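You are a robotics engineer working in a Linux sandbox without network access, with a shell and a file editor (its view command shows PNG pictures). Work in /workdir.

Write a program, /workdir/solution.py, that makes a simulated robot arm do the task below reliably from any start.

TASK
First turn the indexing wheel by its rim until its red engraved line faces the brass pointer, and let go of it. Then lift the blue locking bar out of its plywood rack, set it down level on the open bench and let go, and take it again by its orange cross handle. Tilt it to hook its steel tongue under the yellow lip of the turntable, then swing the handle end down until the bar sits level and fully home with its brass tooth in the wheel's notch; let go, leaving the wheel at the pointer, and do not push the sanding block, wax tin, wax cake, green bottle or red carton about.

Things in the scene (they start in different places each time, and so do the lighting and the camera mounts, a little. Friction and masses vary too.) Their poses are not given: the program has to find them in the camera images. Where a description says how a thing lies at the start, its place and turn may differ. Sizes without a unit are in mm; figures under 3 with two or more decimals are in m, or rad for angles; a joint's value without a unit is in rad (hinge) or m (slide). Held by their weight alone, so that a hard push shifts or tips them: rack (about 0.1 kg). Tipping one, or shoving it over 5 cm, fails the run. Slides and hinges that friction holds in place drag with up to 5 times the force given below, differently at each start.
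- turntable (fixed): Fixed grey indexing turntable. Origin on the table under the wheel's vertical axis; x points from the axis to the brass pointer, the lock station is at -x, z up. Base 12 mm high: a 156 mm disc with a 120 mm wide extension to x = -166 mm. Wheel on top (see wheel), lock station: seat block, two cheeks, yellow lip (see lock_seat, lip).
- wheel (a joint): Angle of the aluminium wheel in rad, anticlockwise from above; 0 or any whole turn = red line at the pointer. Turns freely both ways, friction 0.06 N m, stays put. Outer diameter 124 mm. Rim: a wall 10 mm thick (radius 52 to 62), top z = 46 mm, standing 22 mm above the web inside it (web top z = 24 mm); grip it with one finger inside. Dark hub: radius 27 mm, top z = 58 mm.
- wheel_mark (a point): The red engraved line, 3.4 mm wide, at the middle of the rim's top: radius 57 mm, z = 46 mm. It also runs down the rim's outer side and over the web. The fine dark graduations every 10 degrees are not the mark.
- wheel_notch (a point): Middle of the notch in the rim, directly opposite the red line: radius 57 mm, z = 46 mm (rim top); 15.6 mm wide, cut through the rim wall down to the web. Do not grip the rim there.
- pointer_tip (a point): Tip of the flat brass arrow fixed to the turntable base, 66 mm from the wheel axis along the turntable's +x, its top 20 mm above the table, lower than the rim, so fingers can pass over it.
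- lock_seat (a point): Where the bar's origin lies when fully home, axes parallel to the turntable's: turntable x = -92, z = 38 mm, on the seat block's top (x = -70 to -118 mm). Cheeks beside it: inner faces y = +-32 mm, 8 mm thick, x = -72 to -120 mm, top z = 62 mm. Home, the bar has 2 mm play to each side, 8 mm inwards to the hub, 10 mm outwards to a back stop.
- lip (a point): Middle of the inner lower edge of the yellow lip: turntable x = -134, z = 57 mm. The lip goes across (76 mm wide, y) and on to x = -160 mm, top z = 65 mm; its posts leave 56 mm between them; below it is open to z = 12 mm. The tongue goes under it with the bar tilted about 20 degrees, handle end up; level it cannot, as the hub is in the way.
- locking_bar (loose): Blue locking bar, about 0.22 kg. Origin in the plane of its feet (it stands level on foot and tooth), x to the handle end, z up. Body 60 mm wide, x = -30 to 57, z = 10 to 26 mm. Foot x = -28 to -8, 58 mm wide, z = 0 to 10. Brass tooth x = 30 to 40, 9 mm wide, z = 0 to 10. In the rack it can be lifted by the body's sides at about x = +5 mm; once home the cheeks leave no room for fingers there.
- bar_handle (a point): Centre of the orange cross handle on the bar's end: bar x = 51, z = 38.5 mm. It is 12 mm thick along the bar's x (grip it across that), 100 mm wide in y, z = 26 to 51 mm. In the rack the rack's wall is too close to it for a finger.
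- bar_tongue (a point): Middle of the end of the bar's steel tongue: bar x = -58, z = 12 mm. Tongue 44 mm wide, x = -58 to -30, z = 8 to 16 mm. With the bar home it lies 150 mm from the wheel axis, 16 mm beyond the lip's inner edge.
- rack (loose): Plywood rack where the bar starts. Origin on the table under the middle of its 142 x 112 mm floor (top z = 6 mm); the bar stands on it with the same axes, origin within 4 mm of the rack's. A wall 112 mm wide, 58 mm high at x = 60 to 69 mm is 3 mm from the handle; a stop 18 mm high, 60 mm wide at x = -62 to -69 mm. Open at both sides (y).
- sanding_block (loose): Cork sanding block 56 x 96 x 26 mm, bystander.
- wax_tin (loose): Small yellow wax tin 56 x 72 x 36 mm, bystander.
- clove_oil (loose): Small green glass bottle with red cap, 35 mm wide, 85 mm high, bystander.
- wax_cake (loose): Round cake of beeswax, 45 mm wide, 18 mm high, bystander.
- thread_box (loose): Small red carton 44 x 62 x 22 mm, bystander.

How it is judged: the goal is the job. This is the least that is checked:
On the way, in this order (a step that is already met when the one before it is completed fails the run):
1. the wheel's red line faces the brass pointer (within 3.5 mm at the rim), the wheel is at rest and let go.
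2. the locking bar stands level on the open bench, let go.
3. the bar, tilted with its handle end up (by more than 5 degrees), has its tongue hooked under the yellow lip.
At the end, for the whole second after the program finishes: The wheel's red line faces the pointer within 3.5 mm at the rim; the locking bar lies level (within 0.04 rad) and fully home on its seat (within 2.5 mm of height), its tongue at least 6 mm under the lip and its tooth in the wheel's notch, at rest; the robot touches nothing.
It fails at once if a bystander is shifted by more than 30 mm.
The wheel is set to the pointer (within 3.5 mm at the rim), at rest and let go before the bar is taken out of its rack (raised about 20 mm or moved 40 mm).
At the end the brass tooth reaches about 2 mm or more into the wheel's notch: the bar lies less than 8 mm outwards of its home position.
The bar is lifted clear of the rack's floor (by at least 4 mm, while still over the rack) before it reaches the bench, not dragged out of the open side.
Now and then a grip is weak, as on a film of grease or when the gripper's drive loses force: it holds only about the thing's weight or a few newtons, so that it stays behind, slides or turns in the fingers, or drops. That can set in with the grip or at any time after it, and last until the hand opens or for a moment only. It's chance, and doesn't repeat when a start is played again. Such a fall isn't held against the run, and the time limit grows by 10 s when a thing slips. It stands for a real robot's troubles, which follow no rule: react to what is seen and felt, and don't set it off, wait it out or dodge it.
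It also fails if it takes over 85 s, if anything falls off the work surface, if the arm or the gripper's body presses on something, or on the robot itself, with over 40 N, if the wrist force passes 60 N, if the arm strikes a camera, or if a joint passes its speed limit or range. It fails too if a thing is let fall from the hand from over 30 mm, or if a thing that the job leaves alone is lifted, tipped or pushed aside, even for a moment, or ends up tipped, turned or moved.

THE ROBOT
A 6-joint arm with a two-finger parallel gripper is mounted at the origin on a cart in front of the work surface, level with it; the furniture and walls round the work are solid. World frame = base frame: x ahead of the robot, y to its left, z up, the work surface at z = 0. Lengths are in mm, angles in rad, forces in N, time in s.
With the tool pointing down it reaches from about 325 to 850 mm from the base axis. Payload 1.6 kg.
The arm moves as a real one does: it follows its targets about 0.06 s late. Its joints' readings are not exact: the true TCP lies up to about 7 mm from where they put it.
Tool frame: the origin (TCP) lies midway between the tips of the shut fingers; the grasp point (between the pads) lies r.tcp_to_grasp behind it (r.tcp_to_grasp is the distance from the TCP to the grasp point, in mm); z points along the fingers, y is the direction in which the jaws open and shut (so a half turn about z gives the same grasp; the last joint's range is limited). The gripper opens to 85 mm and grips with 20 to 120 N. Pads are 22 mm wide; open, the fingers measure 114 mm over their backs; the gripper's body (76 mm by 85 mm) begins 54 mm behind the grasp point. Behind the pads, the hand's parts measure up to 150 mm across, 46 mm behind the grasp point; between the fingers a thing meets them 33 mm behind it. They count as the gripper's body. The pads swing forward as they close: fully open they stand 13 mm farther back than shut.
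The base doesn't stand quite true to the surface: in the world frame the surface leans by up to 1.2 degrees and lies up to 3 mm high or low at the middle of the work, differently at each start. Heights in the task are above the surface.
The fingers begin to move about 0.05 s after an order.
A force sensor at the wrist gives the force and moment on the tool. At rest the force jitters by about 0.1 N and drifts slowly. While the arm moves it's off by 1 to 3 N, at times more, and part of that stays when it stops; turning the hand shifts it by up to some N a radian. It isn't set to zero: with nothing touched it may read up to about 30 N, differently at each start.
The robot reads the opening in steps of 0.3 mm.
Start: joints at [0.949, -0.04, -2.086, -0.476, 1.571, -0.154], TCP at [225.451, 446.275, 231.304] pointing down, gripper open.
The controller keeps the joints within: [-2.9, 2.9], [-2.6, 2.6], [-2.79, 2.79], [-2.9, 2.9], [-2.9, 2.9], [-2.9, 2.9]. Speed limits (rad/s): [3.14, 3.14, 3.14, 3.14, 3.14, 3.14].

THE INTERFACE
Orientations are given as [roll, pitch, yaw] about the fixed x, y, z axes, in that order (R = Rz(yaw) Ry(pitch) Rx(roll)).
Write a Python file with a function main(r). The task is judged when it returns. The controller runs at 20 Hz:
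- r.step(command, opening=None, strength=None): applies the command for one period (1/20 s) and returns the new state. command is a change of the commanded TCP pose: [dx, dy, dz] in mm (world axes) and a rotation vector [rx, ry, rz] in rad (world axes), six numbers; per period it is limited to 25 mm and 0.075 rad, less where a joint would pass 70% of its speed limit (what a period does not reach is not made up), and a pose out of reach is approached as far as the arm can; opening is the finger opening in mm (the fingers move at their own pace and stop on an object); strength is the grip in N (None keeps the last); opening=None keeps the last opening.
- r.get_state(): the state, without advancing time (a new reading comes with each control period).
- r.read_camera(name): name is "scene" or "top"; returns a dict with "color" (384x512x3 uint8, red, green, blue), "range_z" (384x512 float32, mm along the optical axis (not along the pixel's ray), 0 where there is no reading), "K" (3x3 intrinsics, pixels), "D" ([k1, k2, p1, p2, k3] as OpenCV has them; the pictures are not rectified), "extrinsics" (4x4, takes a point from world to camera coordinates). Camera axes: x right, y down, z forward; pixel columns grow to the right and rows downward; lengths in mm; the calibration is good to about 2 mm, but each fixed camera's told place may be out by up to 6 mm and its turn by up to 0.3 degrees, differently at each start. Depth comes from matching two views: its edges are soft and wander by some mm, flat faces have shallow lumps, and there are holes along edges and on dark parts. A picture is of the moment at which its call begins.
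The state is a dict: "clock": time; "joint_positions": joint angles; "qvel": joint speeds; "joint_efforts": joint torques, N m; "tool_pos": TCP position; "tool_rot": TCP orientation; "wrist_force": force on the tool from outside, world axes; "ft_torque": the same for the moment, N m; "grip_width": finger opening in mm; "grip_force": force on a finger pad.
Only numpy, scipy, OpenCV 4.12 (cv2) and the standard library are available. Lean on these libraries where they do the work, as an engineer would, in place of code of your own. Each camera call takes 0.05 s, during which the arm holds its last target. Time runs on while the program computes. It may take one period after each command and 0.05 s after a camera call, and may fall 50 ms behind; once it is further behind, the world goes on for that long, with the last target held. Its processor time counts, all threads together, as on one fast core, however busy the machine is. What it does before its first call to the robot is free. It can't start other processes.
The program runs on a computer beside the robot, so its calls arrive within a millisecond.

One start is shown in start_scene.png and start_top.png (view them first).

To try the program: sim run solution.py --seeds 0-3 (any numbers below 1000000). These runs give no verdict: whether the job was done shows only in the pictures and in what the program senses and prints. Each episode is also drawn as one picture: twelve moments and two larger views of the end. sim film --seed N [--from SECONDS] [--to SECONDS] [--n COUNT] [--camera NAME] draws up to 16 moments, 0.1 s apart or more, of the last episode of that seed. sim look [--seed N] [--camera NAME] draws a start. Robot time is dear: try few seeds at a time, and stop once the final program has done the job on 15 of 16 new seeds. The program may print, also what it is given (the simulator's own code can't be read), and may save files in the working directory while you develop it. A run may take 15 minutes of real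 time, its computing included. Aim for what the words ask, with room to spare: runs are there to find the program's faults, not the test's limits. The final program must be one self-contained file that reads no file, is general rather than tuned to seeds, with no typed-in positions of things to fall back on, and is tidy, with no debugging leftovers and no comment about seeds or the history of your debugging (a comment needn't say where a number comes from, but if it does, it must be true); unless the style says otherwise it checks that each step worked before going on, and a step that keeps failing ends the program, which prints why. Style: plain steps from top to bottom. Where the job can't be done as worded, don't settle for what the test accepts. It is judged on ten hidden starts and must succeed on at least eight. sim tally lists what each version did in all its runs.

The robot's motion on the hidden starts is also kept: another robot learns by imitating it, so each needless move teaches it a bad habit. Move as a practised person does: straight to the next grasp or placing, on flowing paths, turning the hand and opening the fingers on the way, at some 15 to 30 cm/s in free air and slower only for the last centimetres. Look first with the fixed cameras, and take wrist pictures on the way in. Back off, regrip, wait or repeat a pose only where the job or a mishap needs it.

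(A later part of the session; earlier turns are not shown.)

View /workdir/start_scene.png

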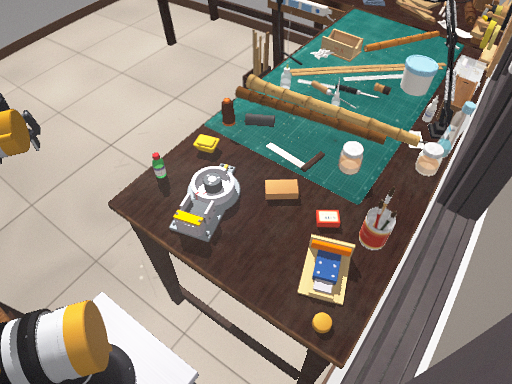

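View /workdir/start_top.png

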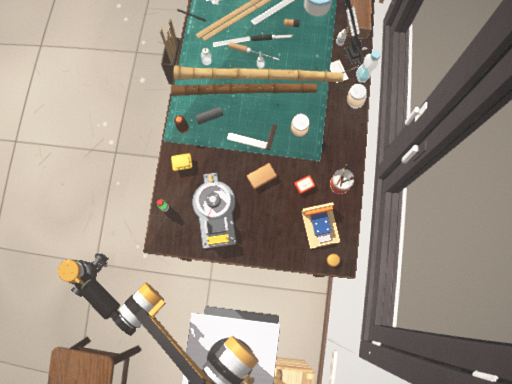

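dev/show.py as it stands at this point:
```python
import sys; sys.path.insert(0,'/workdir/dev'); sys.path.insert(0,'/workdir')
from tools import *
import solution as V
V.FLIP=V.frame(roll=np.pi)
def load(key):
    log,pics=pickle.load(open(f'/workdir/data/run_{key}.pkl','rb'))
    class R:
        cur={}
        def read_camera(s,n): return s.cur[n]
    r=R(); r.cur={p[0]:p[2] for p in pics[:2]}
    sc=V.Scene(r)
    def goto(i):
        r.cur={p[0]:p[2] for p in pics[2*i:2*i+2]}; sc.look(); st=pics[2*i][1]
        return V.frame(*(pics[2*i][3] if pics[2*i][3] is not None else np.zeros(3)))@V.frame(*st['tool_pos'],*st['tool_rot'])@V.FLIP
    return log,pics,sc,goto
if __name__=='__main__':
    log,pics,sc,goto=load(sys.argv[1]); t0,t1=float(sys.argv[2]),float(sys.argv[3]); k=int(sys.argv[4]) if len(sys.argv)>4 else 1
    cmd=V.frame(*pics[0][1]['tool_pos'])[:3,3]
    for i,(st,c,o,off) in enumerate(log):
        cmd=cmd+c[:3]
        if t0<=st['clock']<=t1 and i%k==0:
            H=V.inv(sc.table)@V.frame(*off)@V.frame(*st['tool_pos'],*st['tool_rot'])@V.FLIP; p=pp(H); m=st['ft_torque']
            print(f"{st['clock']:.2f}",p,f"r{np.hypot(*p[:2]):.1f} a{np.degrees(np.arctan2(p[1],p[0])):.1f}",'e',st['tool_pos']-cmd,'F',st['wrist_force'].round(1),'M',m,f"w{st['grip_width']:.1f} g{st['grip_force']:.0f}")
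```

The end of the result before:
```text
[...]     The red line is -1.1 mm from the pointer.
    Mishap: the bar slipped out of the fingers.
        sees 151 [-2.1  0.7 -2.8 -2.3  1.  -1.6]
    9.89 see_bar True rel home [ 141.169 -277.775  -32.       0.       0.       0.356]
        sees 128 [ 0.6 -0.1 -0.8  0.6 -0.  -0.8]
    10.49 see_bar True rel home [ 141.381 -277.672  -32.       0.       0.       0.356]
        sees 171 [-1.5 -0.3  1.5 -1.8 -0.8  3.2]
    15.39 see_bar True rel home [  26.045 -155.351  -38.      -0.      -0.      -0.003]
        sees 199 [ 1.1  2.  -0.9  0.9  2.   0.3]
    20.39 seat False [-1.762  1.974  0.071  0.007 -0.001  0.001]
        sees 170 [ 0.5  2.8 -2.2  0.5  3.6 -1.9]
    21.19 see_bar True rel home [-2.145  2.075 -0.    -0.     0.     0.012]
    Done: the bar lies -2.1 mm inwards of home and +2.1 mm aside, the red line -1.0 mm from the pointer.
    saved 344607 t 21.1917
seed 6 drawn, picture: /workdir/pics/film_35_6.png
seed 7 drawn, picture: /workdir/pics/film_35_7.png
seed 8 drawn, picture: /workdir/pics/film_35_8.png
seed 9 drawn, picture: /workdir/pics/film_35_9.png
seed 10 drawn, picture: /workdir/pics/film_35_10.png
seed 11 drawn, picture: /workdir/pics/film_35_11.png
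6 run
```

View /workdir/pics/film_35_6.png

```bash
cd /workdir; python3 dev/show.py 341548 18.2 21.3 2; echo; python3 dev/show.py 355547 3.4 6.8 2; echo; python3 dev/show.py 355096 3.4 6.4 2; echo;  python3 dev/show.py 344607 8.3 9.5 1
```

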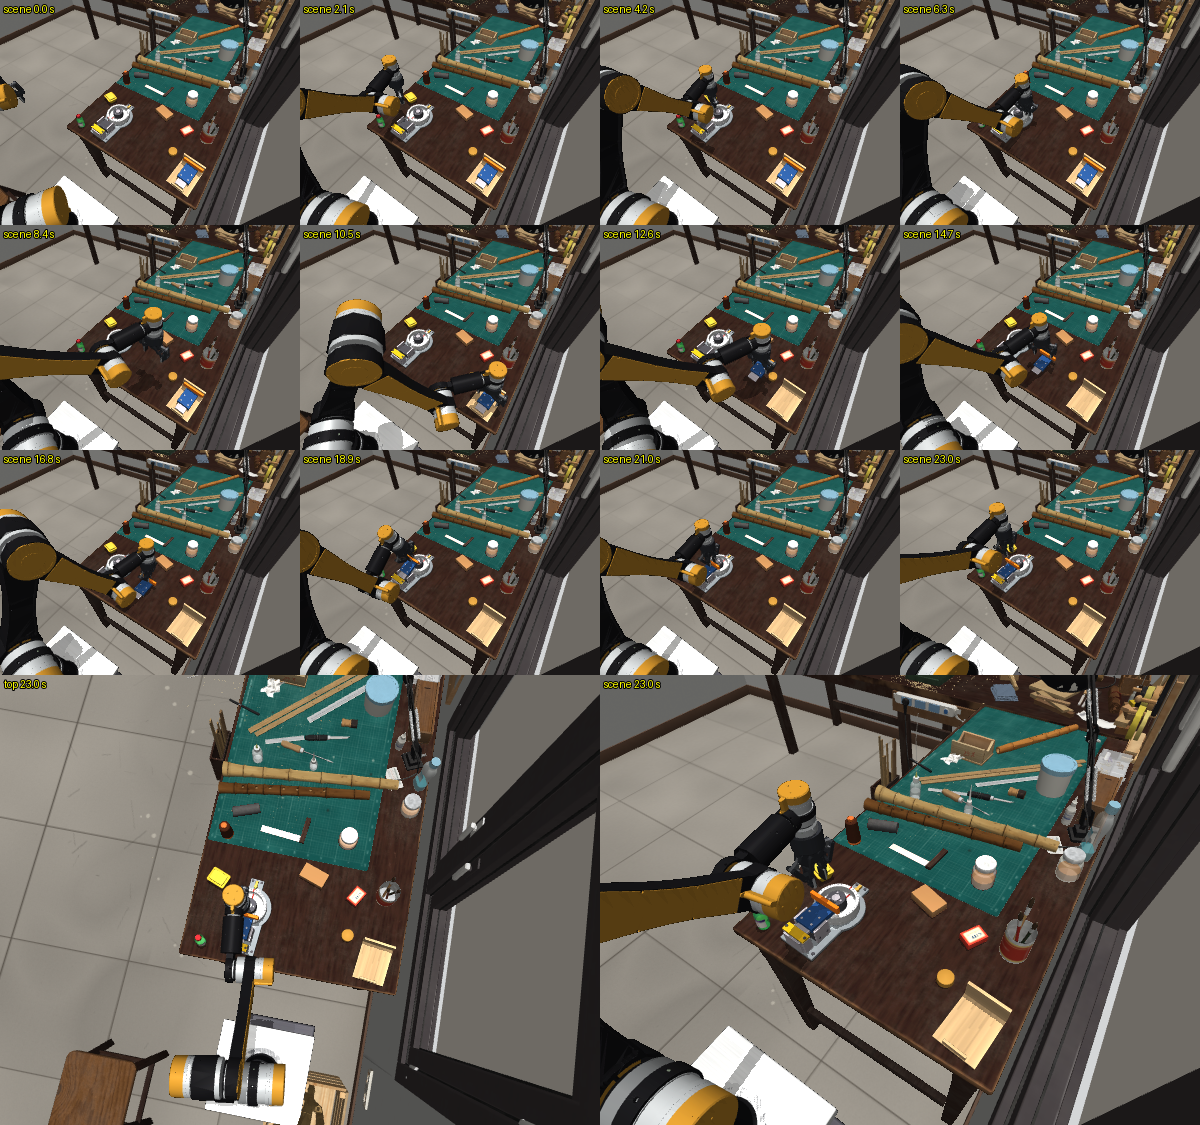

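```text
18.32 [-35.14   1.43 139.72 -20.31  -0.45  89.85] r35.2 a177.7 e [1.76 0.4  2.53] F [-3.8  7.3 -1.3] M [0.12 0.36 0.17] w10.3 g62
18.42 [-35.05   1.43 137.33 -20.28  -0.44  89.85] r35.1 a177.7 e [2.17 0.6  4.99] F [-3.2  7.5 -0.3] M [0.13 0.33 0.18] w10.3 g62
18.52 [-35.58   1.26 130.65 -20.08  -0.39  89.84] r35.6 a178.0 e [2.01 0.73 5.95] F [-3.5  8.1 -0.7] M [0.13 0.35 0.17] w10.3 g62
18.62 [-36.15   1.2  122.92 -19.88  -0.38  89.85] r36.2 a178.1 e [1.57 0.84 4.83] F [-3.   7.6 -2. ] M [0.13 0.37 0.17] w10.3 g62
18.72 [-36.23   1.26 116.89 -19.85  -0.39  89.86] r36.2 a178.0 e [1.51 0.91 4.36] F [-2.8  7.5 -1.1] M [0.13 0.36 0.17] w10.3 g62
18.82 [-36.17   1.28 111.48 -19.86  -0.4   89.87] r36.2 a178.0 e [1.62 0.92 4.42] F [-3.1  7.8 -0.5] M [0.13 0.35 0.17] w10.3 g62
18.92 [-36.58   1.24 106.16 -19.76  -0.4   89.88] r36.6 a178.1 e [2.17 0.84 3.91] F [-3.8  6.8 -1.1] M [0.13 0.35 0.18] w10.3 g62
19.02 [-38.54   1.12 102.34 -19.38  -0.4   89.91] r38.6 a178.3 e [3.66 0.62 3.13] F [-4.1  7.3 -0.7] M [0.11 0.35 0.17] w10.3 g62
19.12 [-43.18   0.7   98.86 -18.32  -0.37  89.88] r43.2 a179.1 e [4.42 0.14 1.33] F [-3.3  6.7 -0.9] M [0.13 0.32 0.18] w10.3 g62
19.22 [-48.5    0.55  97.51 -17.11  -0.37  89.85] r48.5 a179.3 e [4.26 0.01 1.62] F [-4.2  7.8 -1.9] M [0.14 0.32 0.17] w10.3 g62
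19.32 [-53.63   0.77  94.64 -15.29  -0.35  89.89] r53.6 a179.2 e [1.38 0.43 1.41] F [-4.7  7.6 -1.8] M [0.16 0.36 0.18] w10.3 g62
19.42 [-54.88   0.94  91.01 -12.74  -0.34  89.82] r54.9 a179.0 e [-0.81  0.76  1.53] F [-3.6  7.4 -0.5] M [0.16 0.26 0.17] w10.3 g62
19.52 [-53.19   1.02  87.35  -9.79  -0.33  89.8 ] r53.2 a178.9 e [-1.    0.85  1.82] F [-4.   7.5 -1.2] M [0.16 0.18 0.14] w10.3 g62
19.62 [-51.26   0.99  83.81  -6.98  -0.32  89.77] r51.3 a178.9 e [-0.7   0.81  1.65] F [-2.9  7.3 -0.2] M [0.17 0.11 0.14] w10.3 g62
19.72 [-49.81   0.95  80.82  -4.75  -0.32  89.75] r49.8 a178.9 e [-0.5   0.75  1.25] F [-3.1  7.8 -0.1] M [0.17 0.07 0.12] w10.3 g62
19.82 [-48.71   0.91  78.71  -3.11  -0.3   89.74] r48.7 a178.9 e [-0.36  0.7   1.16] F [-3.2  7.6 -1.6] M [0.17 0.05 0.12] w10.3 g62
19.92 [-47.58   0.59  77.79  -2.05  -0.22  89.73] r47.6 a179.3 e [0.17 0.34 1.64] F [-3.8  7.8 -1.6] M [0.2  0.04 0.13] w10.3 g62
20.02 [-46.66   0.59  77.27  -1.42  -0.22  89.75] r46.7 a179.3 e [0.78 0.3  2.07] F [-3.6  7.8 -0.5] M [0.19 0.02 0.12] w10.3 g62
20.12 [-46.16   0.76  76.47  -0.95  -0.26  89.75] r46.2 a179.1 e [1.03 0.45 2.13] F [-3.8  7.5 -1.2] M [0.18 0.02 0.11] w10.3 g62
20.22 [-45.72   0.85  75.62  -0.52  -0.29  89.75] r45.7 a178.9 e [1.22 0.52 2.14] F [-3.8  7.5 -0.9] M [ 0.18 -0.    0.11] w10.3 g62
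20.32 [-45.33   0.91  74.78  -0.15  -0.31  89.74] r45.3 a178.9 e [1.42 0.56 2.17] F [-4.   8.  -1.5] M [0.18 0.   0.1 ] w10.3 g62
20.42 [-45.1    0.94  73.92   0.06  -0.32  89.74] r45.1 a178.8 e [1.59 0.58 2.19] F [-3.4  7.9 -1.3] M [0.18 0.   0.11] w10.3 g62
20.52 [-45.3    0.9   72.77   0.19  -0.31  89.74] r45.3 a178.9 e [1.39 0.56 1.95] F [-4.1  7.9 -1.2] M [0.18 0.02 0.1 ] w10.3 g62
20.62 [-45.12   0.95  72.04   0.18  -0.32  89.73] r45.1 a178.8 e [1.57 0.6  2.12] F [-4.8  7.2  1.7] M [0.1  0.34 0.09] w10.3 g63
20.72 [-44.61   1.07  71.68   0.08  -0.34  89.73] r44.6 a178.6 e [2.09 0.68 2.65] F [-5.   7.1  4.4] M [0.05 0.61 0.1 ] w10.3 g63
20.82 [-43.4    1.66  72.49  -0.01  -0.53  89.75] r43.4 a177.8 e [1.25 0.51 0.51] F [-3.9  6.9  0.9] M [0.14 0.14 0.12] w10.3 g62
20.92 [-43.11   1.83  72.69   0.    -0.58  89.74] r43.2 a177.6 e [1.56 0.65 0.71] F [-3.7  7.7  1.5] M [0.2  0.08 0.11] w23.7 g0
21.02 [-43.45   1.76  73.35   0.06  -0.57  89.73] r43.5 a177.7 e [ 1.22  0.61 -1.31] F [-4.1  7.3  0.4] M [0.19 0.08 0.11] w27.9 g0
21.12 [-43.99   1.56  80.29   0.16  -0.54  89.7 ] r44.0 a178.0 e [ 0.75  0.42 -7.87] F [-3.4  6.7 -0.1] M [0.19 0.1  0.1 ] w27.9 g0
21.22 [-43.88   1.35  99.31   0.14  -0.55  89.66] r43.9 a178.2 e [  1.06   0.12 -13.14] F [-3.2  8.2 -1.2] M [0.2  0.09 0.11] w27.9 g0

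3.49 [-31.68  47.15  35.14  -0.03  -0.12  35.03] r56.8 a123.9 e [0.51 1.07 1.07] F [-0.9  1.1  4.2] M [-0.01  0.09 -0.02] w24.0 g0
3.59 [-31.5   46.74  34.35  -0.06  -0.13  35.  ] r56.4 a124.0 e [0.76 0.7  0.4 ] F [-0.6  0.8  4.9] M [-0.    0.08 -0.01] w24.0 g0
3.69 [-31.41  46.57  34.39  -0.05  -0.15  34.97] r56.2 a124.0 e [0.88 0.54 0.43] F [-1.2  1.8  4.5] M [ 0.08  0.22 -0.01] w16.2 g0
3.79 [-31.87  48.18  34.28   0.17  -0.25  35.14] r57.8 a123.5 e [0.37 1.83 0.27] F [-11.5   7.7  14. ] M [1.31 2.22 0.02] w12.3 g6
3.89 [-32.01  48.85  34.4    0.18  -0.29  34.9 ] r58.4 a123.2 e [0.66 1.93 0.26] F [-14.6   4.3  20.6] M [ 0.77  2.88 -0.45] w9.2 g50
3.99 [-32.22  48.81  34.57   0.12  -0.27  34.82] r58.5 a123.4 e [1.   1.31 0.25] F [-13.9   3.2  20.1] M [ 0.48  2.75 -0.7 ] w7.8 g93
4.09 [-32.5   48.67  34.59   0.08  -0.24  34.79] r58.5 a123.7 e [1.43 0.9  0.09] F [-9.9  2.9 16.5] M [ 0.42  1.94 -0.54] w7.8 g91
4.19 [-32.77  48.53  34.63   0.05  -0.23  34.51] r58.6 a124.0 e [1.4  0.31 0.  ] F [-4.7  3.  12.2] M [ 0.56  0.95 -0.23] w7.8 g90
4.29 [-32.61  48.7   34.69  -0.02  -0.2   33.25] r58.6 a123.8 e [ 0.03 -1.26 -0.01] F [1.5 2.1 3.2] M [ 0.45 -0.17  0.36] w7.8 g89
4.39 [-29.79  50.46  34.68  -0.01  -0.18  29.69] r58.6 a120.6 e [-1.55 -2.39  0.03] F [2.5 4.5 1.7] M [ 0.58 -0.51  0.47] w7.8 g89
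4.49 [-24.49  53.19  34.61   0.    -0.14  23.99] r58.6 a114.7 e [-2.6  -2.72 -0.02] F [-0.8  1.6  4.5] M [0.4  0.06 0.29] w7.8 g89
4.59 [-17.88  55.69  34.53  -0.01  -0.11  17.06] r58.5 a107.8 e [-3.12 -2.55 -0.1 ] F [-2.4  2.7  7.2] M [0.24 0.37 0.17] w7.8 g89
4.69 [-10.83  57.39  34.46  -0.02  -0.08   9.82] r58.4 a100.7 e [-3.36 -2.19 -0.19] F [-2.6  2.2  5.8] M [0.16 0.47 0.11] w7.8 g89
4.79 [-3.65 58.19 34.38 -0.05 -0.06  2.55] r58.3 a93.6 e [-3.54 -1.77 -0.28] F [-3.1  1.9  4.8] M [0.01 0.45 0.09] w7.8 g89
4.89 [ 3.49 58.07 34.31 -0.2  -0.07 -4.67] r58.2 a86.6 e [-3.73 -1.28 -0.37] F [-2.6  1.3  5.7] M [-0.06  0.45  0.09] w7.8 g89
4.99 [ 10.56  57.06  34.24  -0.28  -0.09 -11.91] r58.0 a79.5 e [-3.85 -0.74 -0.45] F [-3.8  1.1  4.7] M [-0.07  0.44  0.09] w7.8 g89
5.09 [ 17.48  55.15  34.16  -0.29  -0.1  -19.17] r57.9 a72.4 e [-3.88 -0.16 -0.54] F [-4.8  2.5  4.8] M [-0.06  0.44  0.1 ] w7.8 g89
5.19 [ 24.09  52.4   34.08  -0.29  -0.11 -26.43] r57.7 a65.3 e [-3.85  0.43 -0.62] F [-3.6  2.3  5.1] M [-0.02  0.42  0.1 ] w7.8 g89
5.29 [ 30.29  48.84  34.01  -0.28  -0.12 -33.69] r57.5 a58.2 e [-3.75  1.02 -0.69] F [-3.6  4.1  4. ] M [-0.    0.39  0.12] w7.8 g89
5.39 [ 36.01  44.52  33.96  -0.27  -0.12 -40.95] r57.3 a51.0 e [-3.58  1.61 -0.74] F [-3.5  3.1  3. ] M [-0.01  0.38  0.13] w7.8 g89
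5.49 [ 41.11  39.52  33.9   -0.25  -0.11 -48.22] r57.0 a43.9 e [-3.37  2.19 -0.79] F [-2.9  4.   3.9] M [-0.    0.34  0.14] w7.8 g89
5.59 [ 45.55  33.93  33.85  -0.24  -0.09 -55.48] r56.8 a36.7 e [-3.09  2.76 -0.83] F [-2.3  4.3  4.3] M [0.01 0.28 0.15] w7.8 g89
5.69 [ 49.23  27.81  33.81  -0.22  -0.07 -62.74] r56.5 a29.5 e [-2.76  3.28 -0.86] F [-1.9  5.6  2.8] M [0.03 0.21 0.17] w7.8 g89
5.79 [ 52.13  21.27  33.77  -0.22  -0.05 -70.01] r56.3 a22.2 e [-2.39  3.77 -0.89] F [0.6 7.4 3.6] M [0.03 0.14 0.17] w7.8 g88
5.89 [ 54.18  14.36  33.75  -0.22  -0.06 -77.27] r56.0 a14.8 e [-1.96  4.12 -0.89] F [-0.4  7.2  2.7] M [0.19 0.06 0.15] w7.8 g88
5.99 [ 55.35   7.26  33.71  -0.23  -0.09 -84.53] r55.8 a7.5 e [-1.49  4.41 -0.92] F [-1.   5.4  3.5] M [0.12 0.5  0.12] w7.8 g89
6.09 [ 55.73   0.27  33.56  -0.28  -0.12 -91.76] r55.7 a0.3 e [-0.43  4.88 -1.11] F [-15.7   3.   18.3] M [-0.49  3.07  0.19] w7.8 g91
6.19 [ 54.94  -6.92  33.66  -0.23  -0.14 -98.98] r55.4 a-7.2 e [ 0.66  4.86 -1.15] F [-1.2  8.4  9.2] M [0.15 0.52 0.14] w7.8 g89
6.29 [  53.48  -13.44   33.67   -0.2    -0.13 -105.63] r55.1 a-14.1 e [ 1.08  4.22 -1.18] F [1.9 8.3 6.6] M [0.37 0.03 0.08] w7.8 g89
6.39 [  51.9   -18.24   33.69   -0.2    -0.12 -110.7 ] r55.0 a-19.4 e [ 1.11  3.13 -1.19] F [2.4 9.1 6.7] M [0.44 0.01 0.04] w7.8 g89
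6.49 [  50.8   -20.91   33.69   -0.2    -0.13 -113.6 ] r54.9 a-22.4 e [ 0.92  2.   -1.2 ] F [2.9 8.7 7.1] M [ 0.45 -0.04  0.03] w7.8 g89
6.59 [  50.25  -22.07   33.73   -0.22   -0.14 -114.81] r54.9 a-23.7 e [ 0.64  1.15 -1.18] F [5.5 9.3 3.5] M [ 0.53 -0.47 -0.03] w7.8 g89
6.69 [  50.14  -22.3    33.75   -0.23   -0.13 -115.  ] r54.9 a-24.0 e [ 0.42  0.9  -1.14] F [5.3 9.9 2.3] M [ 0.62 -0.51 -0.06] w7.8 g88

3.43 [ 50.1   28.74  43.92  -0.16  -0.09 119.99] r57.8 a29.8 e [1.4  0.25 3.2 ] F [1.9 8.9 6. ] M [-0.25 -0.15  0.31] w24.0 g0
3.53 [ 49.94  28.62  39.01  -0.13  -0.1  119.97] r57.6 a29.8 e [1.22 0.16 2.96] F [1.8 8.9 5. ] M [-0.26 -0.15  0.31] w24.0 g0
3.63 [ 49.72  28.41  35.15  -0.08  -0.11 119.96] r57.3 a29.7 e [0.93 0.02 1.06] F [2.3 8.7 5. ] M [-0.26 -0.15  0.31] w24.0 g0
3.73 [ 49.87  28.35  34.36  -0.1   -0.11 119.95] r57.4 a29.6 e [ 1.05 -0.06  0.38] F [2.2 8.7 5.4] M [-0.25 -0.15  0.31] w24.0 g0
3.83 [ 49.94  28.34  34.41  -0.11  -0.1  119.94] r57.4 a29.6 e [ 1.12 -0.08  0.43] F [2.2 8.6 5.6] M [-0.26 -0.16  0.31] w16.2 g0
3.93 [ 49.6   28.01  34.09  -0.06  -0.08 119.75] r57.0 a29.5 e [ 0.75 -0.31  0.12] F [-11.3   5.2  17.2] M [-1.    2.45  0.21] w12.3 g7
4.03 [ 49.01  27.67  34.16  -0.03  -0.07 119.72] r56.3 a29.4 e [ 1.18 -0.18 -0.04] F [-15.3   5.2  23.3] M [-1.12  3.25  0.04] w9.2 g49
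4.13 [ 48.77  27.73  34.44  -0.14  -0.09 119.72] r56.1 a29.6 e [1.72 0.18 0.07] F [-0.2  9.6 11.9] M [-0.33  0.36  0.  ] w7.8 g93
4.23 [ 48.72  27.75  34.45  -0.17  -0.11 119.72] r56.1 a29.7 e [1.82 0.11 0.01] F [ 2.2  9.7 10.6] M [-0.29 -0.14  0.03] w7.8 g93
4.33 [ 48.72  27.75  34.45  -0.18  -0.11 119.48] r56.1 a29.7 e [ 1.7   0.45 -0.05] F [ 2.4 10.1 10.3] M [-0.26 -0.24  0.18] w7.8 g93
4.43 [ 48.97  27.23  34.49  -0.19  -0.22 118.25] r56.0 a29.1 e [ 1.14  2.15 -0.02] F [7.  9.6 6.1] M [-0.18 -1.05  0.52] w7.8 g92
4.53 [ 50.52  24.11  34.54  -0.19  -0.25 114.69] r56.0 a25.5 e [0.57 3.58 0.06] F [10.1 10.7  2.6] M [-0.1  -1.92  0.53] w7.8 g92
4.63 [ 52.8   18.89  34.5   -0.14  -0.28 109.01] r56.1 a19.7 e [0.48 4.62 0.06] F [-0.9  9.1  9.9] M [-0.37  0.4   0.49] w7.8 g93
4.73 [ 54.67  12.37  34.51  -0.09  -0.3  102.12] r56.0 a12.7 e [ 1.24  5.18 -0.01] F [ 0.2  9.7 11. ] M [-0.37  0.31  0.48] w7.8 g93
4.83 [55.75  5.26 34.56 -0.07 -0.35 94.87] r56.0 a5.4 e [ 1.84  5.25 -0.02] F [ 4.4 11.  10.6] M [-0.34 -0.33  0.4 ] w7.8 g93
4.93 [55.95 -1.94 34.6  -0.04 -0.37 87.59] r56.0 a-2.0 e [ 2.34  5.17 -0.03] F [ 4.2 12.6  9.7] M [-0.31 -0.29  0.34] w7.8 g93
5.03 [55.24 -9.09 34.64 -0.01 -0.36 80.32] r56.0 a-9.3 e [ 2.81  5.01 -0.04] F [2.1 9.3 9.1] M [-0.32 -0.24  0.32] w7.8 g93
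5.13 [ 53.63 -16.06  34.69   0.02  -0.34  73.06] r56.0 a-16.7 e [ 3.25  4.76 -0.04] F [ 1.7 11.   7.8] M [-0.34 -0.18  0.28] w7.8 g93
5.23 [ 51.16 -22.77  34.73   0.04  -0.32  65.79] r56.0 a-24.0 e [ 3.66  4.43 -0.04] F [ 2.7 10.8  9. ] M [-0.37 -0.08  0.25] w7.8 g93
5.33 [ 47.86 -29.09  34.77   0.06  -0.29  58.52] r56.0 a-31.3 e [ 4.02  4.04 -0.05] F [ 3.9 10.4  9.6] M [-0.39  0.04  0.25] w7.8 g93
5.43 [ 43.8  -34.96  34.82   0.08  -0.26  51.25] r56.0 a-38.6 e [ 4.33  3.58 -0.06] F [ 3.  11.1  8.5] M [-0.44  0.15  0.24] w7.8 g93
5.53 [ 39.04 -40.26  34.87   0.09  -0.23  43.98] r56.1 a-45.9 e [ 4.58  3.08 -0.06] F [ 2.7 11.3  9.7] M [-0.43  0.27  0.22] w7.8 g93
5.63 [ 33.65 -44.92  34.91   0.08  -0.19  36.71] r56.1 a-53.2 e [ 4.75  2.54 -0.09] F [ 2.4 11.6 10.5] M [-0.42  0.41  0.22] w7.8 g93
5.73 [ 27.73 -48.87  34.95   0.07  -0.15  29.45] r56.2 a-60.4 e [ 4.85  1.98 -0.12] F [ 1.8 11.4 11.2] M [-0.4   0.54  0.21] w7.8 g93
5.83 [ 21.5  -51.98  34.99   0.05  -0.11  22.35] r56.3 a-67.5 e [ 4.64  1.4  -0.14] F [ 1.7  9.6 11.4] M [-0.4   0.67  0.21] w7.8 g93
5.93 [ 15.73 -54.08  35.02   0.03  -0.08  16.11] r56.3 a-73.8 e [ 3.79  0.93 -0.16] F [ 0.7 11.2 12.3] M [-0.39  0.77  0.21] w7.8 g93
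6.03 [ 11.54 -55.18  35.04   0.02  -0.06  11.7 ] r56.4 a-78.2 e [ 2.49  0.75 -0.21] F [ 0.5 11.8 12.4] M [-0.37  0.86  0.21] w7.8 g93
6.13 [  9.44 -55.61  35.05   0.03  -0.04   9.48] r56.4 a-80.4 e [ 1.36  0.77 -0.26] F [-0.5 10.3 11.5] M [-0.35  0.97  0.22] w7.8 g93
6.23 [  8.84 -55.72  35.06   0.03  -0.02   8.81] r56.4 a-81.0 e [ 0.83  0.83 -0.32] F [-1.1 10.5 12.1] M [-0.34  1.08  0.25] w7.8 g93

8.34 [  57.16 -274.74   21.51    0.02   -0.37   20.3 ] r280.6 a-78.2 e [0.36 0.93 6.23] F [-5.1  2.8 -3.4] M [-0.03  0.03  0.05] w85.1 g0
8.39 [  57.15 -274.65   18.43    0.02   -0.39   20.3 ] r280.5 a-78.2 e [0.38 1.02 5.61] F [-5.5  2.9 -3.1] M [-0.01  0.02  0.05] w85.1 g0
8.44 [  57.08 -274.56   15.95    0.02   -0.39   20.29] r280.4 a-78.3 e [0.34 1.12 4.76] F [-5.5  3.  -3.7] M [-0.02  0.03  0.05] w85.1 g0
8.49 [  57.   -274.48   14.24    0.02   -0.39   20.29] r280.3 a-78.3 e [0.29 1.22 3.9 ] F [-4.7  3.  -3.6] M [-0.02  0.02  0.05] w85.1 g0
8.54 [  56.91 -274.38   13.26    0.03   -0.39   20.29] r280.2 a-78.3 e [0.23 1.33 3.2 ] F [-5.1  2.9 -3.8] M [-0.01  0.02  0.07] w85.1 g0
8.59 [  56.9  -274.33   12.91    0.02   -0.4    20.29] r280.2 a-78.3 e [0.24 1.38 2.89] F [-5.3  3.3 -3.5] M [-0.02  0.03  0.05] w85.1 g0
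8.64 [  56.92 -274.28   12.86    0.02   -0.41   20.29] r280.1 a-78.3 e [0.27 1.42 2.85] F [-5.   3.5 -3.4] M [-0.02  0.03  0.05] w85.1 g0
8.69 [  56.93 -274.25   12.88    0.01   -0.41   20.29] r280.1 a-78.3 e [0.29 1.45 2.86] F [-5.2  3.4 -3. ] M [-0.02  0.02  0.05] w79.5 g0
8.74 [  56.86 -274.21   12.83    0.02   -0.41   20.28] r280.0 a-78.3 e [0.23 1.5  2.81] F [-5.2  3.5 -3.2] M [-0.02  0.03  0.05] w72.8 g0
8.79 [  56.82 -274.18   12.8     0.02   -0.4    20.28] r280.0 a-78.3 e [0.2  1.55 2.78] F [-5.3  3.4 -3.2] M [-0.01  0.02  0.06] w65.8 g0
8.84 [  57.01 -274.02   12.98    0.04   -0.47   20.28] r279.9 a-78.2 e [0.43 1.64 2.96] F [-3.8  2.2  0.4] M [-0.11 -0.14  0.09] w59.4 g24
8.89 [  57.04 -273.96   12.96    0.05   -0.48   20.27] r279.8 a-78.2 e [0.47 1.69 2.95] F [-4.6  2.7 -1. ] M [-0.08 -0.11  0.04] w59.4 g25
8.94 [  57.04 -273.96   12.97    0.05   -0.48   20.27] r279.8 a-78.2 e [0.47 1.69 2.78] F [-4.6  2.9 -1.7] M [-0.06 -0.07  0.04] w59.4 g25
8.99 [  57.04 -273.96   12.97    0.05   -0.48   20.27] r279.8 a-78.2 e [0.47 1.69 1.72] F [-4.7  2.8 -1.7] M [-0.05 -0.05  0.05] w59.4 g25
9.04 [  56.41 -273.81   13.12    0.13   -0.37   20.21] r279.6 a-78.4 e [-0.09  2.01 -1.18] F [-5.5  2.7 -5.5] M [-0.01 -0.01  0.04] w59.4 g24
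9.09 [  55.43 -273.59   15.04    0.24   -0.2    20.21] r279.1 a-78.5 e [-0.98  2.52 -5.21] F [-5.8  3.1 -6.7] M [-0.01  0.05  0.05] w59.4 g23
9.14 [  55.25 -273.56   20.57    0.27   -0.17   20.21] r279.1 a-78.6 e [-1.16  2.63 -8.76] F [-5.1  2.3 -6.3] M [-0.02  0.02  0.05] w59.4 g19
9.19 [  55.45 -273.58   29.39    0.27   -0.2    20.21] r279.1 a-78.5 e [ -0.97   2.58 -11.45] F [-4.4  2.1 -3.1] M [-0.01  0.02  0.05] w58.0 g0
9.24 [  55.45 -273.6    40.54    0.24   -0.23   20.2 ] r279.2 a-78.5 e [ -0.68   2.05 -12.44] F [-5.   1.9 -3.2] M [-0.03  0.02  0.05] w50.8 g0
9.29 [  55.36 -273.59   52.2     0.14   -0.28   20.15] r279.1 a-78.6 e [-0.57  1.76 -9.27] F [-5.   3.6 -2.4] M [-0.02  0.02  0.06] w43.0 g0
9.34 [  55.53 -273.33   61.55    0.05   -0.36   20.12] r278.9 a-78.5 e [-0.24  1.81 -4.77] F [-4.8  4.6 -2. ] M [-0.02  0.01  0.05] w35.2 g0
9.39 [  55.6  -272.69   67.22    0.02   -0.41   20.15] r278.3 a-78.5 e [ 0.04  2.36 -0.92] F [-4.9  3.5 -2.7] M [-0.03  0.02  0.05] w27.3 g0
9.44 [  55.45 -271.71   69.55    0.08   -0.4    20.21] r277.3 a-78.5 e [0.16 3.36 0.9 ] F [-5.2  4.  -1.9] M [-0.    0.03  0.06] w19.3 g0
9.49 [  54.96 -271.44   70.19    0.19   -0.33   20.2 ] r276.9 a-78.6 e [-0.24  3.77 -0.64] F [-4.9  3.7 -4.1] M [-0.03  0.03  0.06] w25.1 g0
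```

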